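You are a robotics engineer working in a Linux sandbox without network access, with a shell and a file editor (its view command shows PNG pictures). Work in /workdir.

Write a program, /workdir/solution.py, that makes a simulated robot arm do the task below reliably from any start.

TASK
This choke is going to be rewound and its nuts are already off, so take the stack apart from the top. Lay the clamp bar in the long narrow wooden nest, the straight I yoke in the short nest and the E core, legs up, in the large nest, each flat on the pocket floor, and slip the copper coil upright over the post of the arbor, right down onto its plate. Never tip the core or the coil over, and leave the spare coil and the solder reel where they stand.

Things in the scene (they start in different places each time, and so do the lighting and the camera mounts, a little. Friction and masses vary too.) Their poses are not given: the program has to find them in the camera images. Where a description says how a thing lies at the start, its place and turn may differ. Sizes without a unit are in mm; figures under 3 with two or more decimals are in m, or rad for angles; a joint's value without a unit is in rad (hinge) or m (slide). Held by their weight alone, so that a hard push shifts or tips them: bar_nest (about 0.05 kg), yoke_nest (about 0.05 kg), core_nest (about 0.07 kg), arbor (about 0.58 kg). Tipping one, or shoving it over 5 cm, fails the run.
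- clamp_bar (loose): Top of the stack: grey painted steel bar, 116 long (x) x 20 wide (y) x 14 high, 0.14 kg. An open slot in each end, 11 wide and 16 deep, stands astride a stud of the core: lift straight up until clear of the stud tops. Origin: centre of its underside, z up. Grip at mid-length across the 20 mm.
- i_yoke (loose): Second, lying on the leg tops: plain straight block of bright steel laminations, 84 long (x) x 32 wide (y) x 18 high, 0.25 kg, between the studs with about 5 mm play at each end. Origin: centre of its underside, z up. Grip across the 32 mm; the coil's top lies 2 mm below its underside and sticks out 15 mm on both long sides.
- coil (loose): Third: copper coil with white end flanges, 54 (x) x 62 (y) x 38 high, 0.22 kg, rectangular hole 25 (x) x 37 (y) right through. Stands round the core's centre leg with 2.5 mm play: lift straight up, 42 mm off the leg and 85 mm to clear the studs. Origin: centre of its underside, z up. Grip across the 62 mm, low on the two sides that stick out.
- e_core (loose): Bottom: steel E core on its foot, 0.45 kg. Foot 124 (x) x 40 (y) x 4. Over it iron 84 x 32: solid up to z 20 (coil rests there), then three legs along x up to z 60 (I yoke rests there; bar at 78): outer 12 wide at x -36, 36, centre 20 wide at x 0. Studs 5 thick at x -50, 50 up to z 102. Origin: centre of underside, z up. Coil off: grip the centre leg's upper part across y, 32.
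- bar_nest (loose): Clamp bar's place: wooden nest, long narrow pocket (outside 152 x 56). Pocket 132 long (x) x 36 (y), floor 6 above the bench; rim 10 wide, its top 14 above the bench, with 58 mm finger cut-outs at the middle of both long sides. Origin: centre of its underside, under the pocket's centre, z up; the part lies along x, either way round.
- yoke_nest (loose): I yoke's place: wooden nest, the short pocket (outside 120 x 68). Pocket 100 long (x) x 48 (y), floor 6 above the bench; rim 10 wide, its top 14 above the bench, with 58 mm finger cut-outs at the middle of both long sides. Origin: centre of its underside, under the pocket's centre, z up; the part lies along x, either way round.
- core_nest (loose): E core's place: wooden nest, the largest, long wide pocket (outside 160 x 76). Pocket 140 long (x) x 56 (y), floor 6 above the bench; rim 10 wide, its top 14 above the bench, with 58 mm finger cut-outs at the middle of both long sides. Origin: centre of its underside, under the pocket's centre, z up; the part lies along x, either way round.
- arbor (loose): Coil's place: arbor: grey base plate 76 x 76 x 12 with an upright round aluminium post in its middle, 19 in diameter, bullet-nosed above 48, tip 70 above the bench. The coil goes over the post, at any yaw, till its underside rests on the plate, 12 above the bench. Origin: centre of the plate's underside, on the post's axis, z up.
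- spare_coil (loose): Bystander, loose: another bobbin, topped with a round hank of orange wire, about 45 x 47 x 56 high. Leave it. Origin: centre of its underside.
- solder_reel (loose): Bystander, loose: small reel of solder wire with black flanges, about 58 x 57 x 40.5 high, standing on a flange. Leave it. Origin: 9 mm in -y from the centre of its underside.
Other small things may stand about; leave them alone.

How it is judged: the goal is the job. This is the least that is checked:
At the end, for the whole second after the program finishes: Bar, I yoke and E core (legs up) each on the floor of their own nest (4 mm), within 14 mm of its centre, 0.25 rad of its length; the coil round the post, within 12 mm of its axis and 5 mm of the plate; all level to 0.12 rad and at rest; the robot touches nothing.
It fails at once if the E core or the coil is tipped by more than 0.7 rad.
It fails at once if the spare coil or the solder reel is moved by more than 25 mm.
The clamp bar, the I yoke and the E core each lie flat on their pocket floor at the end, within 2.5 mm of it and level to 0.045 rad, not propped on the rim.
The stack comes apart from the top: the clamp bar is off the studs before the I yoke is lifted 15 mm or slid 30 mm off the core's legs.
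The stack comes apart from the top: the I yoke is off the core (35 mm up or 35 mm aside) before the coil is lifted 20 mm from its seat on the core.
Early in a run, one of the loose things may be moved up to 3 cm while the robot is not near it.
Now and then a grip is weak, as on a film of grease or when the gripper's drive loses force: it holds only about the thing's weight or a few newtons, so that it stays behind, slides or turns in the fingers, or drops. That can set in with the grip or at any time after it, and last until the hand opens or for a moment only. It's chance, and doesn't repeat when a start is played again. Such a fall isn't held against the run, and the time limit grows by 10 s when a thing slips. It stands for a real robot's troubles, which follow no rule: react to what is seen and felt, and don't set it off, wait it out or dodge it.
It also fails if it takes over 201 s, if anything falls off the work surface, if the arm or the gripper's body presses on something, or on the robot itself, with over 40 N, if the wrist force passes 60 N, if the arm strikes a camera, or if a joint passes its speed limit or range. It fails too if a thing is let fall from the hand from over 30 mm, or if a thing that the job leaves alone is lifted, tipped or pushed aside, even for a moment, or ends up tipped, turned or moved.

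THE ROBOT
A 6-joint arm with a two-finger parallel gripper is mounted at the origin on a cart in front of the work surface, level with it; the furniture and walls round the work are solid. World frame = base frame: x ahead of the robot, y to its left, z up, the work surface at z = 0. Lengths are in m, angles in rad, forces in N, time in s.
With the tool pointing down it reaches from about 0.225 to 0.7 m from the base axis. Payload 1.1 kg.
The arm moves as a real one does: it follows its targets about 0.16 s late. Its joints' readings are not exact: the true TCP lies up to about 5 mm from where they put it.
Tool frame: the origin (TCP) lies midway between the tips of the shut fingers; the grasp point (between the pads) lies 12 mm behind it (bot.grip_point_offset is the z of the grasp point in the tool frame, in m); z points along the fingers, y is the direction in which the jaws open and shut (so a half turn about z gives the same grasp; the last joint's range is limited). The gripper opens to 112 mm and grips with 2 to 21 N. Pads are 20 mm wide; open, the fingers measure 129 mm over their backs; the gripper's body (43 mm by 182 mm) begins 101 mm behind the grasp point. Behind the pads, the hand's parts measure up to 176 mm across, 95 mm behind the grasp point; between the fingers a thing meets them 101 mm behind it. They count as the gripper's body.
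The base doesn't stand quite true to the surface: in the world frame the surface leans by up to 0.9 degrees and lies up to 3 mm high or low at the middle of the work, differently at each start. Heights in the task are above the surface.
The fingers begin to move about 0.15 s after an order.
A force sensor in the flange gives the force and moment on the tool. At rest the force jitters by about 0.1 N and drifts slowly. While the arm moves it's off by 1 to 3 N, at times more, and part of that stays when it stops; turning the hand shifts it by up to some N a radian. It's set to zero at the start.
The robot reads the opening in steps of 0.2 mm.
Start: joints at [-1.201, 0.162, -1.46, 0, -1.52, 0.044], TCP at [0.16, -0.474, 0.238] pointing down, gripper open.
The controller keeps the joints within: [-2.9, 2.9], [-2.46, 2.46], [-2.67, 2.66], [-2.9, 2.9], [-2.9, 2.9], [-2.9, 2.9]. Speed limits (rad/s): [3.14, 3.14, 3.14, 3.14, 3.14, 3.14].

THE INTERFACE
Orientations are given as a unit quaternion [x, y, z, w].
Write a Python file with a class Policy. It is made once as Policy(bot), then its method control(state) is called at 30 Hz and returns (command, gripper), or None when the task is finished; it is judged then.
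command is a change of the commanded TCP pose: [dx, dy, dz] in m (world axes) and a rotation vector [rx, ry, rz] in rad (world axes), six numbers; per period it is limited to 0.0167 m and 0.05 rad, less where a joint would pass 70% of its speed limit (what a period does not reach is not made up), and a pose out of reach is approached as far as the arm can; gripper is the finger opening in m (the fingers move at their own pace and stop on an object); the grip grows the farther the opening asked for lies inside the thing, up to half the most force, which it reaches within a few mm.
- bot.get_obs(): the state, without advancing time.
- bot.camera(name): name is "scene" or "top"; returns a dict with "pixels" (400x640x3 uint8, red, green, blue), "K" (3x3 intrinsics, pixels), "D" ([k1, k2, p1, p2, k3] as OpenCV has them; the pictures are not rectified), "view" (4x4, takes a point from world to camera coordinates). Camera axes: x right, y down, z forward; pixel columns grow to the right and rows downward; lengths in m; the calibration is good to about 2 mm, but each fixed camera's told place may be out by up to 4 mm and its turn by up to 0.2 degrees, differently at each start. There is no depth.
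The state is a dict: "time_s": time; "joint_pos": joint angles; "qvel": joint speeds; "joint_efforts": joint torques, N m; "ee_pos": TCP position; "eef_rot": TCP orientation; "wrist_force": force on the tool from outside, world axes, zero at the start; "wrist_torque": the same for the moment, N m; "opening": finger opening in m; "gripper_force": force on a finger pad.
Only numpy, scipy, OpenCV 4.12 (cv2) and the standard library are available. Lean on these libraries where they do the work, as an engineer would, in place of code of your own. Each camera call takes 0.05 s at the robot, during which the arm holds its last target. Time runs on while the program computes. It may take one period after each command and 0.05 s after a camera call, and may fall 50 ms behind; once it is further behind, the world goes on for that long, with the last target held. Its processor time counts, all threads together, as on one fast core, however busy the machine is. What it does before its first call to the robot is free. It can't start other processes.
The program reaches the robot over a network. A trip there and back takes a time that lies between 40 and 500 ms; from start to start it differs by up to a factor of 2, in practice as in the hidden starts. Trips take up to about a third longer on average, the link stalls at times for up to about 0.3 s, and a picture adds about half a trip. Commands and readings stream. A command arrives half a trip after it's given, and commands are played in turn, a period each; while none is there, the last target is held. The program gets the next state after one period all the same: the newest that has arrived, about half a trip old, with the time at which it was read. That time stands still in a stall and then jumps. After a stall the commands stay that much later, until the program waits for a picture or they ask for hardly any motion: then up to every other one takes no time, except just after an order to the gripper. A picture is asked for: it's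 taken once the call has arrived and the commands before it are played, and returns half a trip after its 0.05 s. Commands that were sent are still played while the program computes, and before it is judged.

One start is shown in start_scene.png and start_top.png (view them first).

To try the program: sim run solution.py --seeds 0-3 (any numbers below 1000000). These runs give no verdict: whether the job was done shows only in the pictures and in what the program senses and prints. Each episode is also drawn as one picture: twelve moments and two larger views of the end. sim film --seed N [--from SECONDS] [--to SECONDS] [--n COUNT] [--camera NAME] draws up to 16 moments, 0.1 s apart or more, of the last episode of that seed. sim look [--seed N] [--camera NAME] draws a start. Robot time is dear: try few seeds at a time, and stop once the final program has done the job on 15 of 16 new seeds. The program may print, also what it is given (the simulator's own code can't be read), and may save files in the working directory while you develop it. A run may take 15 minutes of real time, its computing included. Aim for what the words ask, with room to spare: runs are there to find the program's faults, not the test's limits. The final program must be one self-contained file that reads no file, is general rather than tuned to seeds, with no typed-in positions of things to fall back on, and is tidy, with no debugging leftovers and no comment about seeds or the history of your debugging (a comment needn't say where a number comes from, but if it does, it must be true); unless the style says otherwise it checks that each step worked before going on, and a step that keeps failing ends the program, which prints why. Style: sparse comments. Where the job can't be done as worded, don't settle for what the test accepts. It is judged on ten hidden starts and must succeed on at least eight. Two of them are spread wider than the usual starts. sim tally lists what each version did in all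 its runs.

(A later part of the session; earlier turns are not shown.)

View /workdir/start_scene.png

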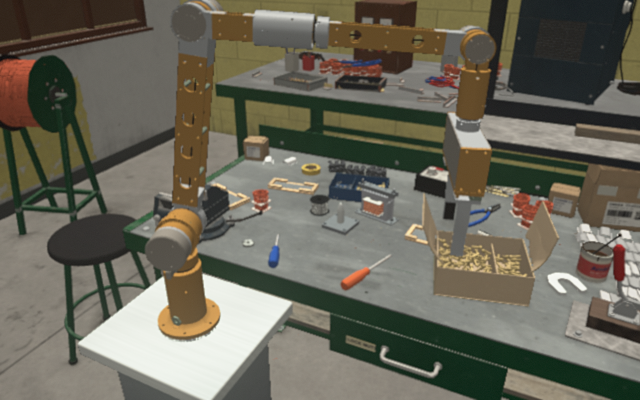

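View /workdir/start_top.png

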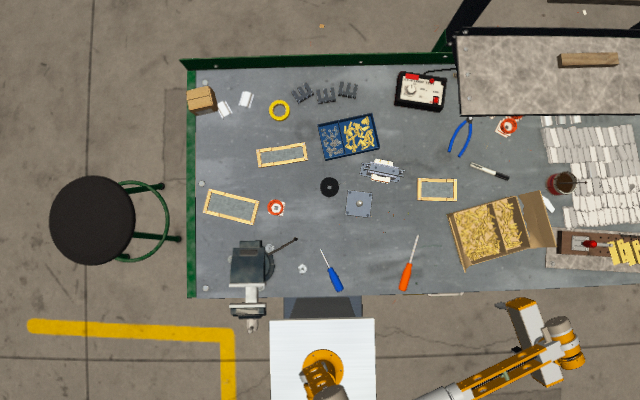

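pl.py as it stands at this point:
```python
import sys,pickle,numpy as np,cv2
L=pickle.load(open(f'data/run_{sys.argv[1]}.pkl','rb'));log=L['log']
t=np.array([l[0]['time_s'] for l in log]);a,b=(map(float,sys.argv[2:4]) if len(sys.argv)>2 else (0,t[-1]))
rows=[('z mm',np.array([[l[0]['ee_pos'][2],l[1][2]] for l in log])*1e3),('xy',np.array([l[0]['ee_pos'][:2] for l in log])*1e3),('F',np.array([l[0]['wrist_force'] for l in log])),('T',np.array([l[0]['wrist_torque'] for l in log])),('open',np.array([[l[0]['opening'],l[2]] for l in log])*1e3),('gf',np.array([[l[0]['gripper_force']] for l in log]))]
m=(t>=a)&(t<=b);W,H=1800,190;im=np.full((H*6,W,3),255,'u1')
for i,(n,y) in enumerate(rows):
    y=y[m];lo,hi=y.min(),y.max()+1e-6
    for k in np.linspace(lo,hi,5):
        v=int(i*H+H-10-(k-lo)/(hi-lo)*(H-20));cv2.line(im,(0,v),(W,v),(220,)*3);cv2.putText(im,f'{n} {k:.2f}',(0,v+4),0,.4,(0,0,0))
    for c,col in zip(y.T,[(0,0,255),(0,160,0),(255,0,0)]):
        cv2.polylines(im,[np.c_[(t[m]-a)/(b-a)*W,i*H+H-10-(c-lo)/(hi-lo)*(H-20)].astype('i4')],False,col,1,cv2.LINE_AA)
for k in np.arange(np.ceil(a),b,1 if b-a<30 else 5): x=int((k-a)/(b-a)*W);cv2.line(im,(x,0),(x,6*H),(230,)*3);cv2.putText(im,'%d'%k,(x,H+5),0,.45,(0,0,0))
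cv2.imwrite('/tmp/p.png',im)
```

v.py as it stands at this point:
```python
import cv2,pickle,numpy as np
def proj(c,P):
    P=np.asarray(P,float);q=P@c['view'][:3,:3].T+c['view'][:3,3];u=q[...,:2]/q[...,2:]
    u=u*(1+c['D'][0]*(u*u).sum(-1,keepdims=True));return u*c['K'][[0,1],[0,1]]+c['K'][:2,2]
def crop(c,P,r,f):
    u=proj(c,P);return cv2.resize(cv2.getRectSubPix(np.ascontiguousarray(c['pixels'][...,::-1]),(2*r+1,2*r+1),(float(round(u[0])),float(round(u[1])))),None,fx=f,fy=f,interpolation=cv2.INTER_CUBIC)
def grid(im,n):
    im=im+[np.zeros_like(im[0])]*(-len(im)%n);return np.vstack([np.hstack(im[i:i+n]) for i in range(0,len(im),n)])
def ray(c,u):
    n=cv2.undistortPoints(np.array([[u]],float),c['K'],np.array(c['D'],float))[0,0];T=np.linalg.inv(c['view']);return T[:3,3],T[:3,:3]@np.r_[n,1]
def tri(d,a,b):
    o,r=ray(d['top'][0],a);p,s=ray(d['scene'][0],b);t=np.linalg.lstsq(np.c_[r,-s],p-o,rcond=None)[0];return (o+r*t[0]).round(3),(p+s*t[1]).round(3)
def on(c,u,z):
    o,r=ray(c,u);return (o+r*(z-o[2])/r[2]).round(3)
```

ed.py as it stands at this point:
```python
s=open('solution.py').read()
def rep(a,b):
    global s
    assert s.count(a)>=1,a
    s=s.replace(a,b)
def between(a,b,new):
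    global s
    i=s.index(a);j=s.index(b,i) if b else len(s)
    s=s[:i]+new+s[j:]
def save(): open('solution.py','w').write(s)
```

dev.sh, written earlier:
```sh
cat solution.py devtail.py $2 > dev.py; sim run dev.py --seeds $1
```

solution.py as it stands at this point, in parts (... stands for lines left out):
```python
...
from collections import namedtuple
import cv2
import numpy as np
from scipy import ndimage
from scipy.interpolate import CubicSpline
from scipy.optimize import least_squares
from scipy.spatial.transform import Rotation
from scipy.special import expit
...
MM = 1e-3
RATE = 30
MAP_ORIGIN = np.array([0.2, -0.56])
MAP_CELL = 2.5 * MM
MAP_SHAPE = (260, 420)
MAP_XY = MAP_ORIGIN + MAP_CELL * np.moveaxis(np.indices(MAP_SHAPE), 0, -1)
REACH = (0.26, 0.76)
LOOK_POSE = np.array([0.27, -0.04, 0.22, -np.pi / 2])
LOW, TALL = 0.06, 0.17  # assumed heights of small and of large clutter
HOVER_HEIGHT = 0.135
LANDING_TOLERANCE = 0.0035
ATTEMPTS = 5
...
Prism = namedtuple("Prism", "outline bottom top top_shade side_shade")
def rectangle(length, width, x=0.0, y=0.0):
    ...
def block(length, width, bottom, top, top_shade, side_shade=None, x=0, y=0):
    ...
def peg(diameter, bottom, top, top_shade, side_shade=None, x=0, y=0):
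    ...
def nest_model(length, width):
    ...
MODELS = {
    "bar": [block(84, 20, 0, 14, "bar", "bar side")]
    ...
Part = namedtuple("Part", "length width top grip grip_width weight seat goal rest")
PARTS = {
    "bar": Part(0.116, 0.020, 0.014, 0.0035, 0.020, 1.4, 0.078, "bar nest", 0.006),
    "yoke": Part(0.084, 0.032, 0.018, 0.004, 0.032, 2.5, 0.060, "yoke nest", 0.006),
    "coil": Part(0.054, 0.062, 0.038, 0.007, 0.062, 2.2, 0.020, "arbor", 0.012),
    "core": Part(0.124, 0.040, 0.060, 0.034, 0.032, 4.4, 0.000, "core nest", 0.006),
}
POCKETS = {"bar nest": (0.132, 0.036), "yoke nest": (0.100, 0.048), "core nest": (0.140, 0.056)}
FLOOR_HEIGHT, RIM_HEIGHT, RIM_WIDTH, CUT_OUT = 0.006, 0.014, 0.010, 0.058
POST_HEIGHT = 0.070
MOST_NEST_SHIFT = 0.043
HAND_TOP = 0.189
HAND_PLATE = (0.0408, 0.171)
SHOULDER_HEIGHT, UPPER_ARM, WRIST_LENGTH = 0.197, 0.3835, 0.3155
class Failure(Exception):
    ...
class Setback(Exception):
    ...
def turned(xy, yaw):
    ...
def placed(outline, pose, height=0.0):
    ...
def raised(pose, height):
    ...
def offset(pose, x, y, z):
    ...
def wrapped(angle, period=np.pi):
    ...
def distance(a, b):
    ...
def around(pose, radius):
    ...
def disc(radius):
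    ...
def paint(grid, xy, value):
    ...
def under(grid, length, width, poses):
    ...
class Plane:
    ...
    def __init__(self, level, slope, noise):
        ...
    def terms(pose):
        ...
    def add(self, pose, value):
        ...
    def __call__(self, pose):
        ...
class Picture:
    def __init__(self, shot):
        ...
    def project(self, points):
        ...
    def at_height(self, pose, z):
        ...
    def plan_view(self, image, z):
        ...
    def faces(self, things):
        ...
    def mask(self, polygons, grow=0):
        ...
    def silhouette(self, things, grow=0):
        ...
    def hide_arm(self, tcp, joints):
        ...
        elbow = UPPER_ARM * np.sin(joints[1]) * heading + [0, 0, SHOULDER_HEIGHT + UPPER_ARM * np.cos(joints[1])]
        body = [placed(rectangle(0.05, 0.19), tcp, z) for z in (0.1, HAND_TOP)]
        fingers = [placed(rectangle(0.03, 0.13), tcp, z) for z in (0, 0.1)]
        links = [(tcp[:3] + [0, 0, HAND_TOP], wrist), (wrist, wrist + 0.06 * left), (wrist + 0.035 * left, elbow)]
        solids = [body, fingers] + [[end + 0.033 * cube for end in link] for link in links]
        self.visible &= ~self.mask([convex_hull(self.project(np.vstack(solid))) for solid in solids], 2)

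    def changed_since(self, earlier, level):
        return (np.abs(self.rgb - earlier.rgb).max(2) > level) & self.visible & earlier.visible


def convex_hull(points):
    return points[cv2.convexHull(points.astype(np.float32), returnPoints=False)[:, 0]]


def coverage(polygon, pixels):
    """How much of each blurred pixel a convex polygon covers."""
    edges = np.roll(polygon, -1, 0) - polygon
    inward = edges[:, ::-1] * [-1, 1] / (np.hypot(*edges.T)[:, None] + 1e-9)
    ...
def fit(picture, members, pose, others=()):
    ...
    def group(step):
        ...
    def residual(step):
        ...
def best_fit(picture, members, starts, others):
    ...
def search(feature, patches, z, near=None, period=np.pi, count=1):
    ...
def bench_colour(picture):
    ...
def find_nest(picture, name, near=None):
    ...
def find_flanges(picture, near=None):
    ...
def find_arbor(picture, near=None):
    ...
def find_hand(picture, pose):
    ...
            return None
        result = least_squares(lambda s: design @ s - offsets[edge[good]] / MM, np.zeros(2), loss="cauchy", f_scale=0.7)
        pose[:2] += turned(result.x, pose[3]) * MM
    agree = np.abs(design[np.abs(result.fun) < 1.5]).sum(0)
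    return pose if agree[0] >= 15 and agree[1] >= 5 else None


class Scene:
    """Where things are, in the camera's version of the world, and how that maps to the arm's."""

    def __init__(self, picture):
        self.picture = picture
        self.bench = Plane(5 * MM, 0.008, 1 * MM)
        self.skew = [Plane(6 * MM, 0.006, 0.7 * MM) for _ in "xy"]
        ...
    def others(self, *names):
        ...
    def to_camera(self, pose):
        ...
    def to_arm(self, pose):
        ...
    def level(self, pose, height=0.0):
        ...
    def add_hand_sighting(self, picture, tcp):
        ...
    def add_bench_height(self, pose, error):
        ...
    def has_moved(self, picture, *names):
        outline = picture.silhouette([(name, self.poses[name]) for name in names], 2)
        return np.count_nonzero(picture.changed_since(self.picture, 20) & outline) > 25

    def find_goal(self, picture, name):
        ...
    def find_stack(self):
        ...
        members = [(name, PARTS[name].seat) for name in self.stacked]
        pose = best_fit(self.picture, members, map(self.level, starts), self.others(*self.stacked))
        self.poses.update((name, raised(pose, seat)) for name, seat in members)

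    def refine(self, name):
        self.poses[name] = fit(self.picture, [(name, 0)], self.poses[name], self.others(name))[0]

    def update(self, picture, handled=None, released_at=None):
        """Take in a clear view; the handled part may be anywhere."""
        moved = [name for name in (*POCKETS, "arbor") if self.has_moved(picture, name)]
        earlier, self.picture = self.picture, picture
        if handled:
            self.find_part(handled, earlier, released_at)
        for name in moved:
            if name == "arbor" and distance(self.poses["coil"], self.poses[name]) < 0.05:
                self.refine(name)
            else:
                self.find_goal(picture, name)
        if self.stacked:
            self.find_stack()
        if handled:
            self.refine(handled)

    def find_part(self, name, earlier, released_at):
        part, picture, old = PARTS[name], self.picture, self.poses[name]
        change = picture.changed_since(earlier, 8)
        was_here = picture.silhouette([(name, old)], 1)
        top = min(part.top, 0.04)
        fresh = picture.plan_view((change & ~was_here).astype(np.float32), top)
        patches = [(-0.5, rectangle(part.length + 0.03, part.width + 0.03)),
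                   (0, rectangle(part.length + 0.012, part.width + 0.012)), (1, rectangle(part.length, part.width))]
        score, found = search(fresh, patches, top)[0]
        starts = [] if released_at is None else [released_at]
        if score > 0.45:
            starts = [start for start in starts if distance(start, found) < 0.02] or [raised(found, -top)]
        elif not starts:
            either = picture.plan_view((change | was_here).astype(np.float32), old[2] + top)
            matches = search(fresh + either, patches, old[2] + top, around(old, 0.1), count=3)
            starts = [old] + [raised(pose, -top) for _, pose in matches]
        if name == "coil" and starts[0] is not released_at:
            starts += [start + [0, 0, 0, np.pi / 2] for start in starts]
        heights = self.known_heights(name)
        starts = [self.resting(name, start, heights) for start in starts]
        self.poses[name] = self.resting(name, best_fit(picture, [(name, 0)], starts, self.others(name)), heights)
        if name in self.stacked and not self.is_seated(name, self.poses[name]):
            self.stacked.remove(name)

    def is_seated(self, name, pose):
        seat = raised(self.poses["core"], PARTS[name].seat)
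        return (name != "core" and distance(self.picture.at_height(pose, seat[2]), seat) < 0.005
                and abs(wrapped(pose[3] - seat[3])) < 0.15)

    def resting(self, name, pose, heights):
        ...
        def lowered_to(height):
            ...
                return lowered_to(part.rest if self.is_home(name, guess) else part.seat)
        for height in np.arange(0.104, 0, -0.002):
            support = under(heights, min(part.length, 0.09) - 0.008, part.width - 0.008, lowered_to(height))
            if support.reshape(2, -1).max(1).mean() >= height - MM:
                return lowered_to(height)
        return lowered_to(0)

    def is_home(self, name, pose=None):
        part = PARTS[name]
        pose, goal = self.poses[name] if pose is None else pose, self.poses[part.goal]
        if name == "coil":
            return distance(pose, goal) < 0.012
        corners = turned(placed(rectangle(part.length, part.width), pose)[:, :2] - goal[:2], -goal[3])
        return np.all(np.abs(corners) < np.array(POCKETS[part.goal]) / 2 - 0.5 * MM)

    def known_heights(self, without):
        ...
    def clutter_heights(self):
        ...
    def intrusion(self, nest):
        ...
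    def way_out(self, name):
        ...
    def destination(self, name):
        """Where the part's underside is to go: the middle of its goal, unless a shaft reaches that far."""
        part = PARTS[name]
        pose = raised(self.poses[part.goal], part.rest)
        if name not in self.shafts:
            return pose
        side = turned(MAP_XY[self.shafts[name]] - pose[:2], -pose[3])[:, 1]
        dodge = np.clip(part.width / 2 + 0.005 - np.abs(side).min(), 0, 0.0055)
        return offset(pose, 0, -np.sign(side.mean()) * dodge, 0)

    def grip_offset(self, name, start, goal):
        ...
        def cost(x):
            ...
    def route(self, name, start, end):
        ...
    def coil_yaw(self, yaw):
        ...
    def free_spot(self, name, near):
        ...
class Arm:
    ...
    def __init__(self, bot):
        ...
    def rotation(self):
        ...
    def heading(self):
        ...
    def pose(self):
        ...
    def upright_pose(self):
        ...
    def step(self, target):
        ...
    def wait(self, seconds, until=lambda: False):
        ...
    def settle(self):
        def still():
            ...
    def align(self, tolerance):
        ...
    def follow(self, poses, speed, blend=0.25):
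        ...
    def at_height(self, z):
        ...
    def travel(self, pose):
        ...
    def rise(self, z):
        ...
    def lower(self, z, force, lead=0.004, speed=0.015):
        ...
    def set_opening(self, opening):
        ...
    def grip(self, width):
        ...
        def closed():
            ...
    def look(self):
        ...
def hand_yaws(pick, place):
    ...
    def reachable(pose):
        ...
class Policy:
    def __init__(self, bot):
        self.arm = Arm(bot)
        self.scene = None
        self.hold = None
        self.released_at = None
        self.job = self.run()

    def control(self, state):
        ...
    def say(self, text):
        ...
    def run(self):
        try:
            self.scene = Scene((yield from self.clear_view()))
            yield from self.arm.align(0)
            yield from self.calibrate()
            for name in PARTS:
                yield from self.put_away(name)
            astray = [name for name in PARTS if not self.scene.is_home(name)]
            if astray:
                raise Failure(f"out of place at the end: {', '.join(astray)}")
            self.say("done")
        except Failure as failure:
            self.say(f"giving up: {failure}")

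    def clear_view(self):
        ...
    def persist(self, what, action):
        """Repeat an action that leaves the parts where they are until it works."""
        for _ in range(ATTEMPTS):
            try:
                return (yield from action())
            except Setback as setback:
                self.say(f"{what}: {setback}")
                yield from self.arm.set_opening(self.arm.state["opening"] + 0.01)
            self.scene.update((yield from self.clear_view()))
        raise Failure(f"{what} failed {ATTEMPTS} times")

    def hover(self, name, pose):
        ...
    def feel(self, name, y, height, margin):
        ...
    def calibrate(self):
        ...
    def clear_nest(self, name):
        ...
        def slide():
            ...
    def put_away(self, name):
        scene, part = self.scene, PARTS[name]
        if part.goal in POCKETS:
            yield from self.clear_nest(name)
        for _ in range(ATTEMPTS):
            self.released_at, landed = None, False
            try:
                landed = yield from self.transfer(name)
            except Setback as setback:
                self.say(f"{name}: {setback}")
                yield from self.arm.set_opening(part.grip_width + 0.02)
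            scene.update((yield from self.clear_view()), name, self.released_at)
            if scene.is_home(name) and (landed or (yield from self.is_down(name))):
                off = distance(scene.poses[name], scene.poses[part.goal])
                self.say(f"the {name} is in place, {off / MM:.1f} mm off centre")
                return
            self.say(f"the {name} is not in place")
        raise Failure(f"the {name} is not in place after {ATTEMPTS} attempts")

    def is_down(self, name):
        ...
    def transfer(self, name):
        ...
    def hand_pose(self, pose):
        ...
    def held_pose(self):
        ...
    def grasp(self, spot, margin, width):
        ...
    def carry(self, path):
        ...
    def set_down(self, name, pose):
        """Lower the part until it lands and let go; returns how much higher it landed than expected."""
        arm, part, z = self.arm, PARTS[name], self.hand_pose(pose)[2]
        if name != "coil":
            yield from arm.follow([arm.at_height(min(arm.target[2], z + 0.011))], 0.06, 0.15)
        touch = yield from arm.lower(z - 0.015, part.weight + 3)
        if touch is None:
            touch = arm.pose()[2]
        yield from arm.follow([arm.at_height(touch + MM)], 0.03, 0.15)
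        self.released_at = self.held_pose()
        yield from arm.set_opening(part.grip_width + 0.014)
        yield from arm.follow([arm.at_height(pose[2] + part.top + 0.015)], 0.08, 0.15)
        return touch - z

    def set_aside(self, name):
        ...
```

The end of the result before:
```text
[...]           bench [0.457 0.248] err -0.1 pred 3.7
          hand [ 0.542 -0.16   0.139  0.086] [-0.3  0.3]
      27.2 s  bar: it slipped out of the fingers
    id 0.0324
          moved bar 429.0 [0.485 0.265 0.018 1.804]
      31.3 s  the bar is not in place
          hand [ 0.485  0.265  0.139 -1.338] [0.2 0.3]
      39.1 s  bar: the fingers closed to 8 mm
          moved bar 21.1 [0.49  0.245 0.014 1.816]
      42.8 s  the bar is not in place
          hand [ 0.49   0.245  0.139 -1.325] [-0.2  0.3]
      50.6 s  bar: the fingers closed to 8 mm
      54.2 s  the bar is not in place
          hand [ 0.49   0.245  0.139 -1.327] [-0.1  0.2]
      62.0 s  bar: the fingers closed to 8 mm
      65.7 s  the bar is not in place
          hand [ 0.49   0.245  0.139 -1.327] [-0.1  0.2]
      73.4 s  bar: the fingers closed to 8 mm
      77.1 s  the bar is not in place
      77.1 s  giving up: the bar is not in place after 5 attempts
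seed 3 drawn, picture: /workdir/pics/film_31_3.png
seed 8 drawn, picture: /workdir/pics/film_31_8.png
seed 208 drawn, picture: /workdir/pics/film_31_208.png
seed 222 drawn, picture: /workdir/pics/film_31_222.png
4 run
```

```bash
cd /workdir; python3 pl.py 0.0324 20 40; python3 -c "
from v import *
L=pickle.load(open('data/run_0.0324.pkl','rb'))
cv2.imwrite('/tmp/a.png',grid([crop(L['pics'][i][0],[.5,.2,.02],60,5) for i,p in L['scenes'][:3]],3))
for i,p in L['scenes'][:1]:print(p)
"; sim film --seed 222 --from 26 --to 27.6 --n 12
```

View /tmp/a.png

View /tmp/p.png

View /workdir/pics/film_31_222.png

```text
{'bar nest': array([0.5315337 , 0.06048761, 0.00403742, 1.59630939]), 'yoke nest': array([0.63767338, 0.08603147, 0.00402808, 1.3099242 ]), 'core nest': array([0.45732985, 0.24799915, 0.00369546, 1.81664017]), 'arbor': array([ 0.56397659, -0.28029121,  0.0046247 ,  0.06959025]), 'bar': array([ 0.53976208, -0.1595025 ,  0.08241361,  0.08040458]), 'yoke': array([ 0.53976208, -0.1595025 ,  0.06441361,  0.08040458]), 'coil': array([ 0.53976208, -0.1595025 ,  0.02441361,  0.08040458]), 'core': array([ 0.53976208, -0.1595025 ,  0.00441361,  0.08040458])}
picture: /workdir/pics/part_5_222.png
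```

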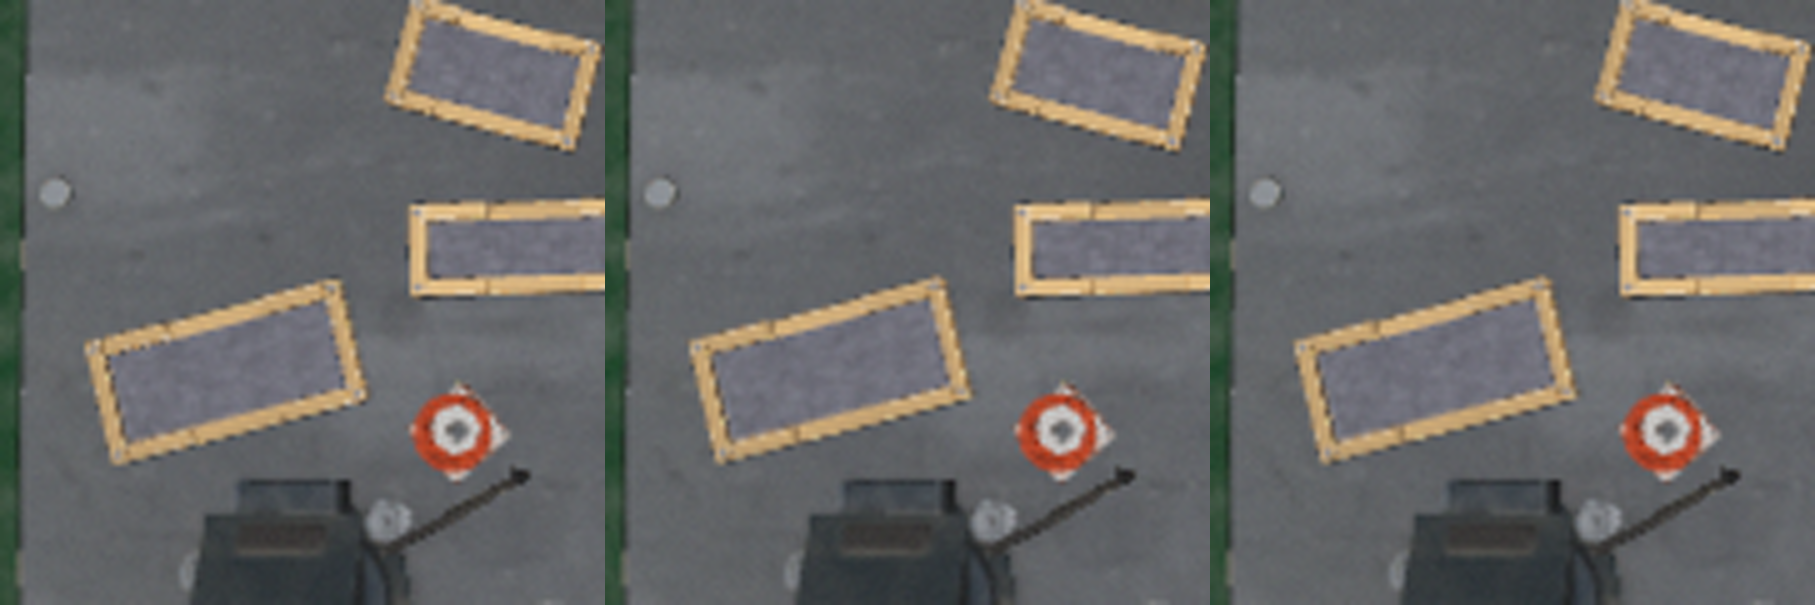

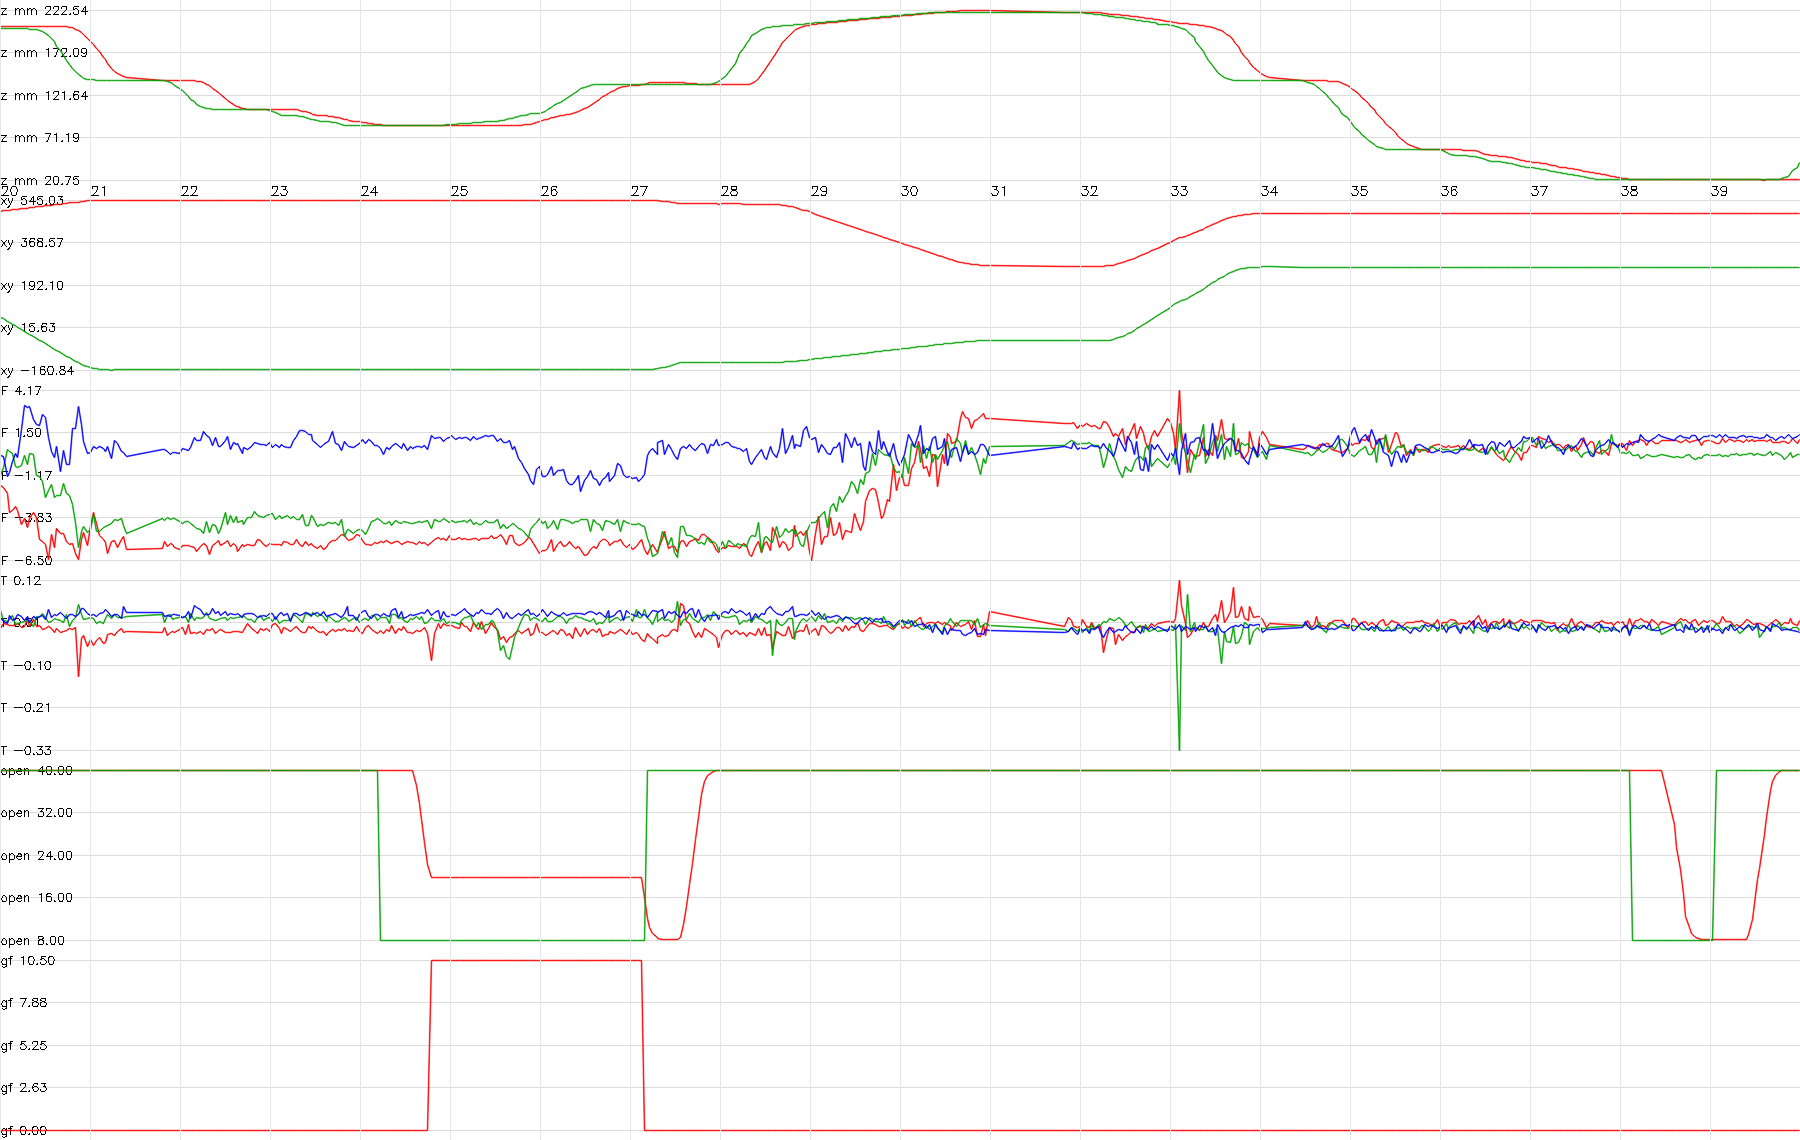

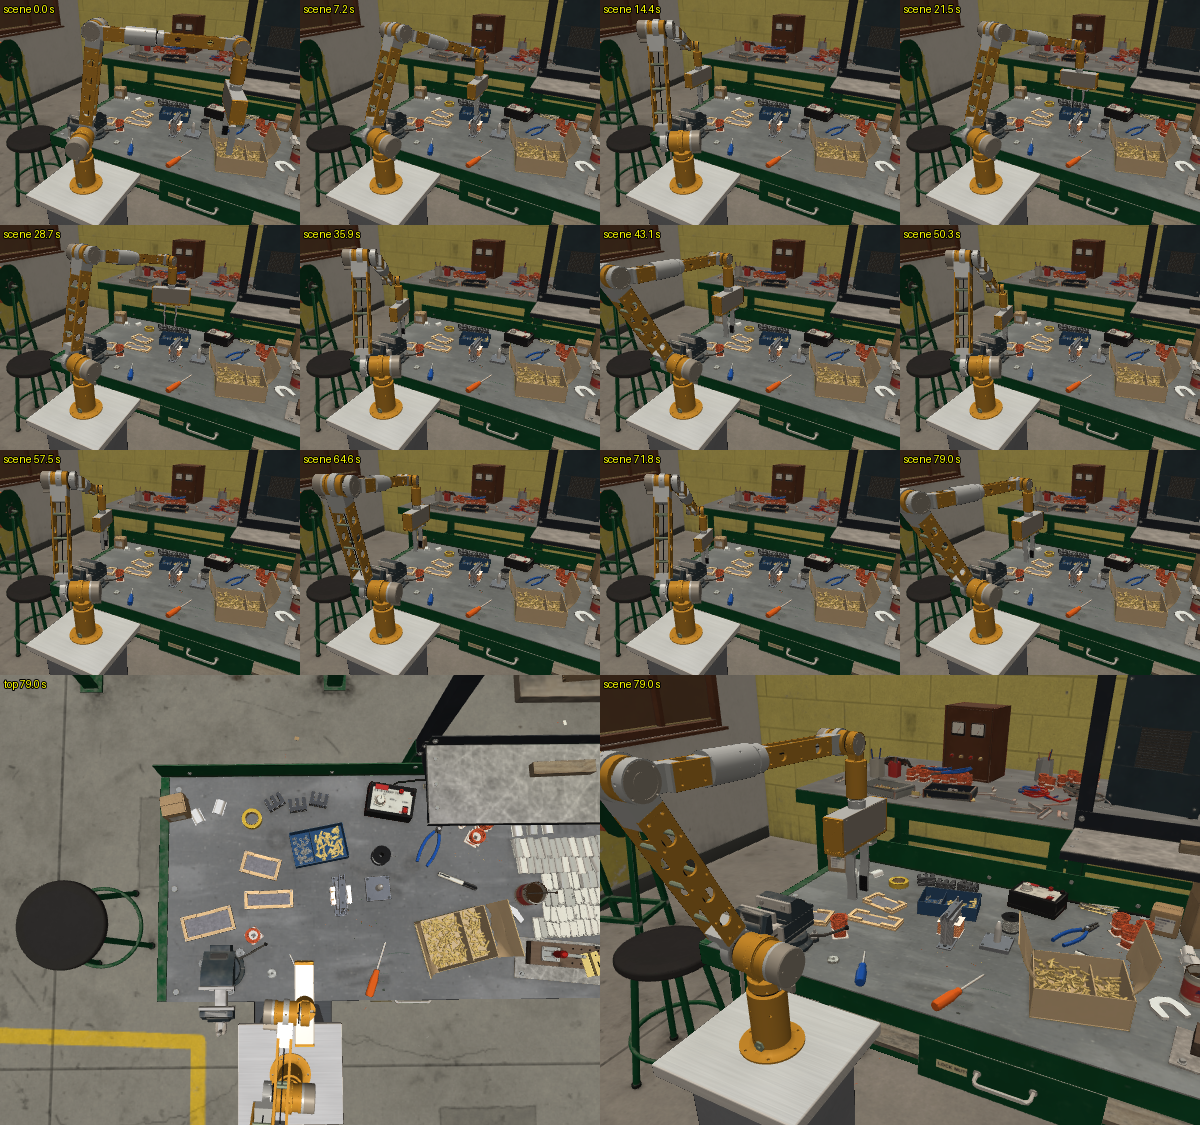

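```bash
cd /workdir; python3 - <<'E'
from ed import *
between("    def changed_since","\n\ndef convex_hull",'''    def changed_since(self, earlier, level):
        """Pixels whose change is more than a shift by one pixel would explain."""
        excess = np.maximum(self.rgb - cv2.dilate(earlier.rgb, disc(1)), cv2.erode(earlier.rgb, disc(1)) - self.rgb)
        return (excess.max(2) > level) & self.visible & earlier.visible
''')
rep("picture.changed_since(self.picture, 20) & outline) > 25","picture.changed_since(self.picture, 15) & outline) > 12")
between("    def update(self","    def is_seated",'''    def update(self, picture, trail=None):
        """Take in a clear view; a part that has been handled is sought along its trail."""
        self.picture = picture
        if trail:
            self.find_part(trail)
        for name in (*POCKETS, "arbor"):
            if name == "arbor" and distance(self.poses["coil"], self.poses[name]) < 0.05:
                self.refine(name)
            else:
                self.find_goal(picture, name)
        if self.stacked:
            self.find_stack()
        if trail:
            self.refine(trail.name)

    def find_part(self, trail):
        name, picture, part = trail.name, self.picture, PARTS[trail.name]
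        change = picture.changed_since(trail.picture, 5)
        was_here = picture.silhouette([(name, trail.origin)], 1)
        top = min(part.top, 0.04)
        patches = [(-0.5, rectangle(part.length + 0.03, part.width + 0.03)),
                   (0, rectangle(part.length + 0.01, part.width + 0.01)),
                   (1, rectangle(part.length - 0.004, part.width - 0.004))]
        fresh = picture.plan_view(np.float32(change & ~was_here), top)
        score, found = search(fresh, patches, 0, around(trail.last, 0.2))[0]
        if trail.released and (score < 0.5 or distance(found, trail.last) < 0.02):
            starts = [trail.last]
        elif score > 0.5:
            starts = [found]
        else:
            either = picture.plan_view(np.float32(change | was_here), trail.origin[2] + top)
            matches = search(either, patches, trail.origin[2], around(trail.last, 0.2), count=3)
            starts = [trail.origin, self.poses[name]] + [pose for _, pose in matches]
        if name == "coil":
            starts += [start + [0, 0, 0, np.pi / 2] for start in starts]
        heights = self.known_heights(name)
        starts = [self.resting(name, start, heights) for start in starts]
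        self.poses[name] = self.resting(name, best_fit(picture, [(name, 0)], starts, self.others(name)), heights)
        if name in self.stacked and not self.is_seated(name, self.poses[name]):
            self.stacked.remove(name)

''')
rep('''class Scene:''','''class Trail:
    """What is known of a part being moved: where it began, the view then, and where the hand last had it."""

    def __init__(self, name, origin, picture):
        self.name, self.origin, self.picture = name, origin, picture
        self.last, self.released = origin, False


class Scene:''')
rep("        self.released_at = None\n        self.job","        self.trail = None\n        self.job")
rep('''        for _ in range(ATTEMPTS):
            self.released_at, landed = None, False
''','''        self.trail = Trail(name, scene.poses[name].copy(), scene.picture)
        for _ in range(ATTEMPTS):
            self.trail.released = landed = False
''')
rep('''                self.say(f"{name}: {setback}")
''','''                self.say(f"{name}: {setback}")
                self.trail.last = self.trail.last if self.trail.released else scene.to_camera(self.arm.pose())
''')
rep("name, self.released_at)","self.trail)")
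rep("self.released_at = self.held_pose()","self.trail.last, self.trail.released = self.held_pose(), True")
rep("if scene.is_home(name) and (landed or","if scene.is_home(name, landed=landed) and (landed or")
rep("if not self.scene.is_home(name)]","if not self.scene.is_home(name, landed=True)]")
rep('''    def is_home(self, name, pose=None):
''','''    def is_home(self, name, pose=None, landed=False):
        """Whether a part is within its goal; one that was felt to land cannot be lying on a long rim."""
''')
rep("np.array(POCKETS[part.goal]) / 2 - 0.5 * MM)","np.array(POCKETS[part.goal]) / 2 + [0, 0.002 if landed else 0])")
rep("0, 0.0055)","0, 0.004)")
rep("        if name in self.stacked and not self.is_seated","        if name in self.stacked and not self.is_seated")
save()
E
cat > inj.py <<'E'

_Q=Policy
class Policy(_Q):
    def __init__(s,bot):
        super().__init__(bot); s.done=set(); s.t0=None; s.n=0; s.rng=np.random.default_rng(int(_tm.time()*1e6)%10**9)
    def carry(s,path):
        nm=s.trail.name
        if nm not in s.done and nm in WHICH:
            s.done.add(nm)
            T=1.2+(path[0,2]-s.scene.poses[nm][2])/.07+np.linalg.norm(np.diff(path[:,:3],axis=0),axis=1).sum()/.2+1.5
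            s.t0=len(_L['log'])+int(30*s.rng.uniform(1.2,T))
        yield from super().carry(path)
    def control(s,st):
        r=super().control(st)
        if r and s.t0 and s.t0<=len(_L['log'])<s.t0+7 and s.arm.held_width:
            if len(_L['log'])==s.t0: print('   INJECT',round(st['time_s'],1),s.arm.target.round(3))
            return r[0],s.arm.held_width+.003
        return r
WHICH=('bar','yoke','coil','core')
E
sed -i "s/print('      hand',.*; return r/return r/" devtail.py; rm data/run_*; sh dev.sh 4,5,6,7 inj.py
```

```text
seed 4: stopped at 201.01 s: out of time (201.01 s, 11.11 s of it while the program computed)
  peaks (forces smoothed over 0.04 s; joint_speed as a share of its limit): {'wrist_N': 17.87, 'joint_speed': 0.4}
  printed:
          bench [ 0.563 -0.31 ] err 7.3 pred 0.0
          moved bar nest 18.2 [0.432 0.008 0.006 1.359]
          bench [0.541 0.259] err 1.2 pred 4.5
       INJECT 29.2 [ 0.46  -0.269  0.072 -1.561]
      29.9 s  bar: it slipped out of the fingers
    id 0.0114
          moved bar 116.0 [ 0.461 -0.255  0.007  1.517]
      33.1 s  the bar is not in place
          bench [0.432 0.008] err -0.1 pred 6.2
          moved bar 263.6 [ 0.433  0.007  0.012 -1.781]
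      51.8 s  the bar is in place, 0.7 mm off centre
       INJECT 60.6 [ 0.567 -0.315  0.134 -1.473]
      61.3 s  yoke: it slipped out of the fingers
          moved yoke 51.3 [ 0.613 -0.295  0.007  1.833]
      64.7 s  the yoke is not in place
      99.0 s  yoke: the fingers closed to 20 mm
          moved coil 5.4 [ 0.555 -0.308  0.027  1.662]
          moved core 5.4 [ 0.555 -0.308  0.007  1.662]
     103.6 s  the yoke is not in place
          bench [ 0.539 -0.156] err 0.2 pred 6.6
          moved yoke 154.3 [ 0.542 -0.159  0.013 -1.614]
          moved coil 3.5 [ 0.552 -0.308  0.027  1.774]
          moved core 3.5 [ 0.552 -0.308  0.007  1.774]
     127.0 s  the yoke is in place, 3.2 mm off centre
     135.3 s  coil: the fingers closed to 50 mm
          moved coil 12.6 [ 0.558 -0.297  0.067  3.221]
          moved core 19.7 [ 0.532 -0.309  0.007  1.712]
     139.2 s  the coil is not in place
     149.9 s  coil: the fingers closed to 50 mm
          moved coil 6.7 [ 0.561 -0.303  0.037  3.226]
          moved core 10.5 [ 0.522 -0.307  0.007  1.52 ]
     154.1 s  the coil is not in place
     165.0 s  coil: the fingers closed to 66 mm
          moved coil 3.9 [ 0.56  -0.307  0.037  3.252]
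          moved core 14.7 [ 0.51  -0.299  0.007  1.48 ]
     169.2 s  the coil is not in place
       INJECT 184.1 [ 0.464 -0.155  0.12   0.11 ]
     184.5 s  coil: it slipped out of the fingers
          moved coil 191.4 [ 0.477 -0.135  0.011  1.817]
     188.7 s  the coil is not in place
     197.3 s  coil: the fingers closed to 68 mm
          moved yoke nest 2.7 [ 0.537 -0.156  0.007  1.617]
          moved coil 6.6 [ 0.471 -0.137  0.011  1.826]
     200.5 s  the coil is not in place
     200.5 s  giving up: the coil is not in place after 5 attempts
seed 5: ran (76.91 s, 3.98 s of it while the program computed)
  peaks (forces smoothed over 0.04 s; joint_speed as a share of its limit): {'wrist_N': 16.77, 'joint_speed': 0.41}
  printed:
          bench [ 0.57  -0.275] err -0.2 pred 0.0
          moved yoke nest 23.4 [ 0.555  0.265 -0.     1.398]
          bench [0.555 0.265] err 6.7 pred -0.2
       INJECT 27.6 [ 0.549 -0.263  0.13  -1.685]
      28.3 s  bar: it slipped out of the fingers
    id 0.0131
          moved bar 116.4 [ 0.461 -0.239  0.     1.429]
      31.3 s  the bar is not in place
      39.1 s  bar: the fingers closed to 8 mm
      42.5 s  the bar is not in place
      50.0 s  bar: the fingers closed to 8 mm
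          moved bar 2.2 [ 0.464 -0.24   0.     1.405]
      53.3 s  the bar is not in place
      60.7 s  bar: the fingers closed to 8 mm
      64.1 s  the bar is not in place
      71.8 s  bar: the fingers closed to 8 mm
          moved bar 2.2 [ 0.468 -0.24   0.     1.398]
      75.1 s  the bar is not in place
      75.1 s  giving up: the bar is not in place after 5 attempts
seed 6: ran (82.67 s, 3.55 s of it while the program computed)
  peaks (forces smoothed over 0.04 s; joint_speed as a share of its limit): {'wrist_N': 14.07, 'joint_speed': 0.4}
  printed:
          bench [ 0.542 -0.168] err 5.5 pred 0.0
          moved bar nest 19.7 [0.627 0.185 0.005 1.467]
          bench [0.627 0.185] err 1.1 pred 4.5
       INJECT 30.1 [ 0.568  0.019  0.06  -1.537]
      30.8 s  bar: it slipped out of the fingers
    id 0.0407
          moved bar 186.0 [0.581 0.015 0.005 1.537]
      34.5 s  the bar is not in place
      42.6 s  bar: the fingers closed to 14 mm
          moved core nest 9.9 [0.532 0.03  0.005 1.561]
          moved bar 83.7 [0.498 0.008 0.011 1.559]
      46.2 s  the bar is not in place
      54.1 s  bar: the fingers closed to 8 mm
          moved bar 28.4 [0.47  0.013 0.005 1.546]
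      57.6 s  the bar is not in place
      65.3 s  bar: the fingers closed to 8 mm
          moved core nest 13.4 [0.519 0.027 0.005 1.47 ]
          moved bar 113.3 [0.582 0.028 0.005 1.589]
      68.5 s  the bar is not in place
      77.2 s  bar: the fingers closed to 14 mm
          moved core nest 11.7 [0.53  0.026 0.005 1.509]
          moved bar 87.0 [0.497 0.013 0.011 1.476]
      80.9 s  the bar is not in place
      80.9 s  giving up: the bar is not in place after 5 attempts
seed 7: ran (84.55 s, 3.51 s of it while the program computed)
  peaks (forces smoothed over 0.04 s; joint_speed as a share of its limit): {'wrist_N': 9.2, 'joint_speed': 0.4}
  printed:
          bench [ 0.611 -0.256] err 3.2 pred 0.0
          moved core nest 24.2 [ 0.525 -0.009  0.003  1.399]
          bench [0.532 0.307] err 7.2 pred 2.1
       INJECT 31.2 [ 0.527 -0.196  0.094 -1.748]
      32.0 s  bar: it slipped out of the fingers
    id 0.0382
          moved bar 155.6 [ 0.476 -0.177  0.004  1.813]
      35.6 s  the bar is not in place
      43.7 s  bar: the fingers closed to 14 mm
          moved bar 4.4 [ 0.476 -0.182  0.004  1.798]
      47.5 s  the bar is not in place
      55.4 s  bar: the fingers closed to 14 mm
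          moved bar 5.5 [ 0.473 -0.177  0.004  1.789]
      59.2 s  the bar is not in place
      67.4 s  bar: the fingers closed to 14 mm
      71.2 s  the bar is not in place
      79.0 s  bar: the fingers closed to 14 mm
      82.8 s  the bar is not in place
      82.8 s  giving up: the bar is not in place after 5 attempts
seed 4 drawn, picture: /workdir/pics/film_35_4.png
seed 5 drawn, picture: /workdir/pics/film_35_5.png
seed 6 drawn, picture: /workdir/pics/film_35_6.png
seed 7 drawn, picture: /workdir/pics/film_35_7.png
4 run
```

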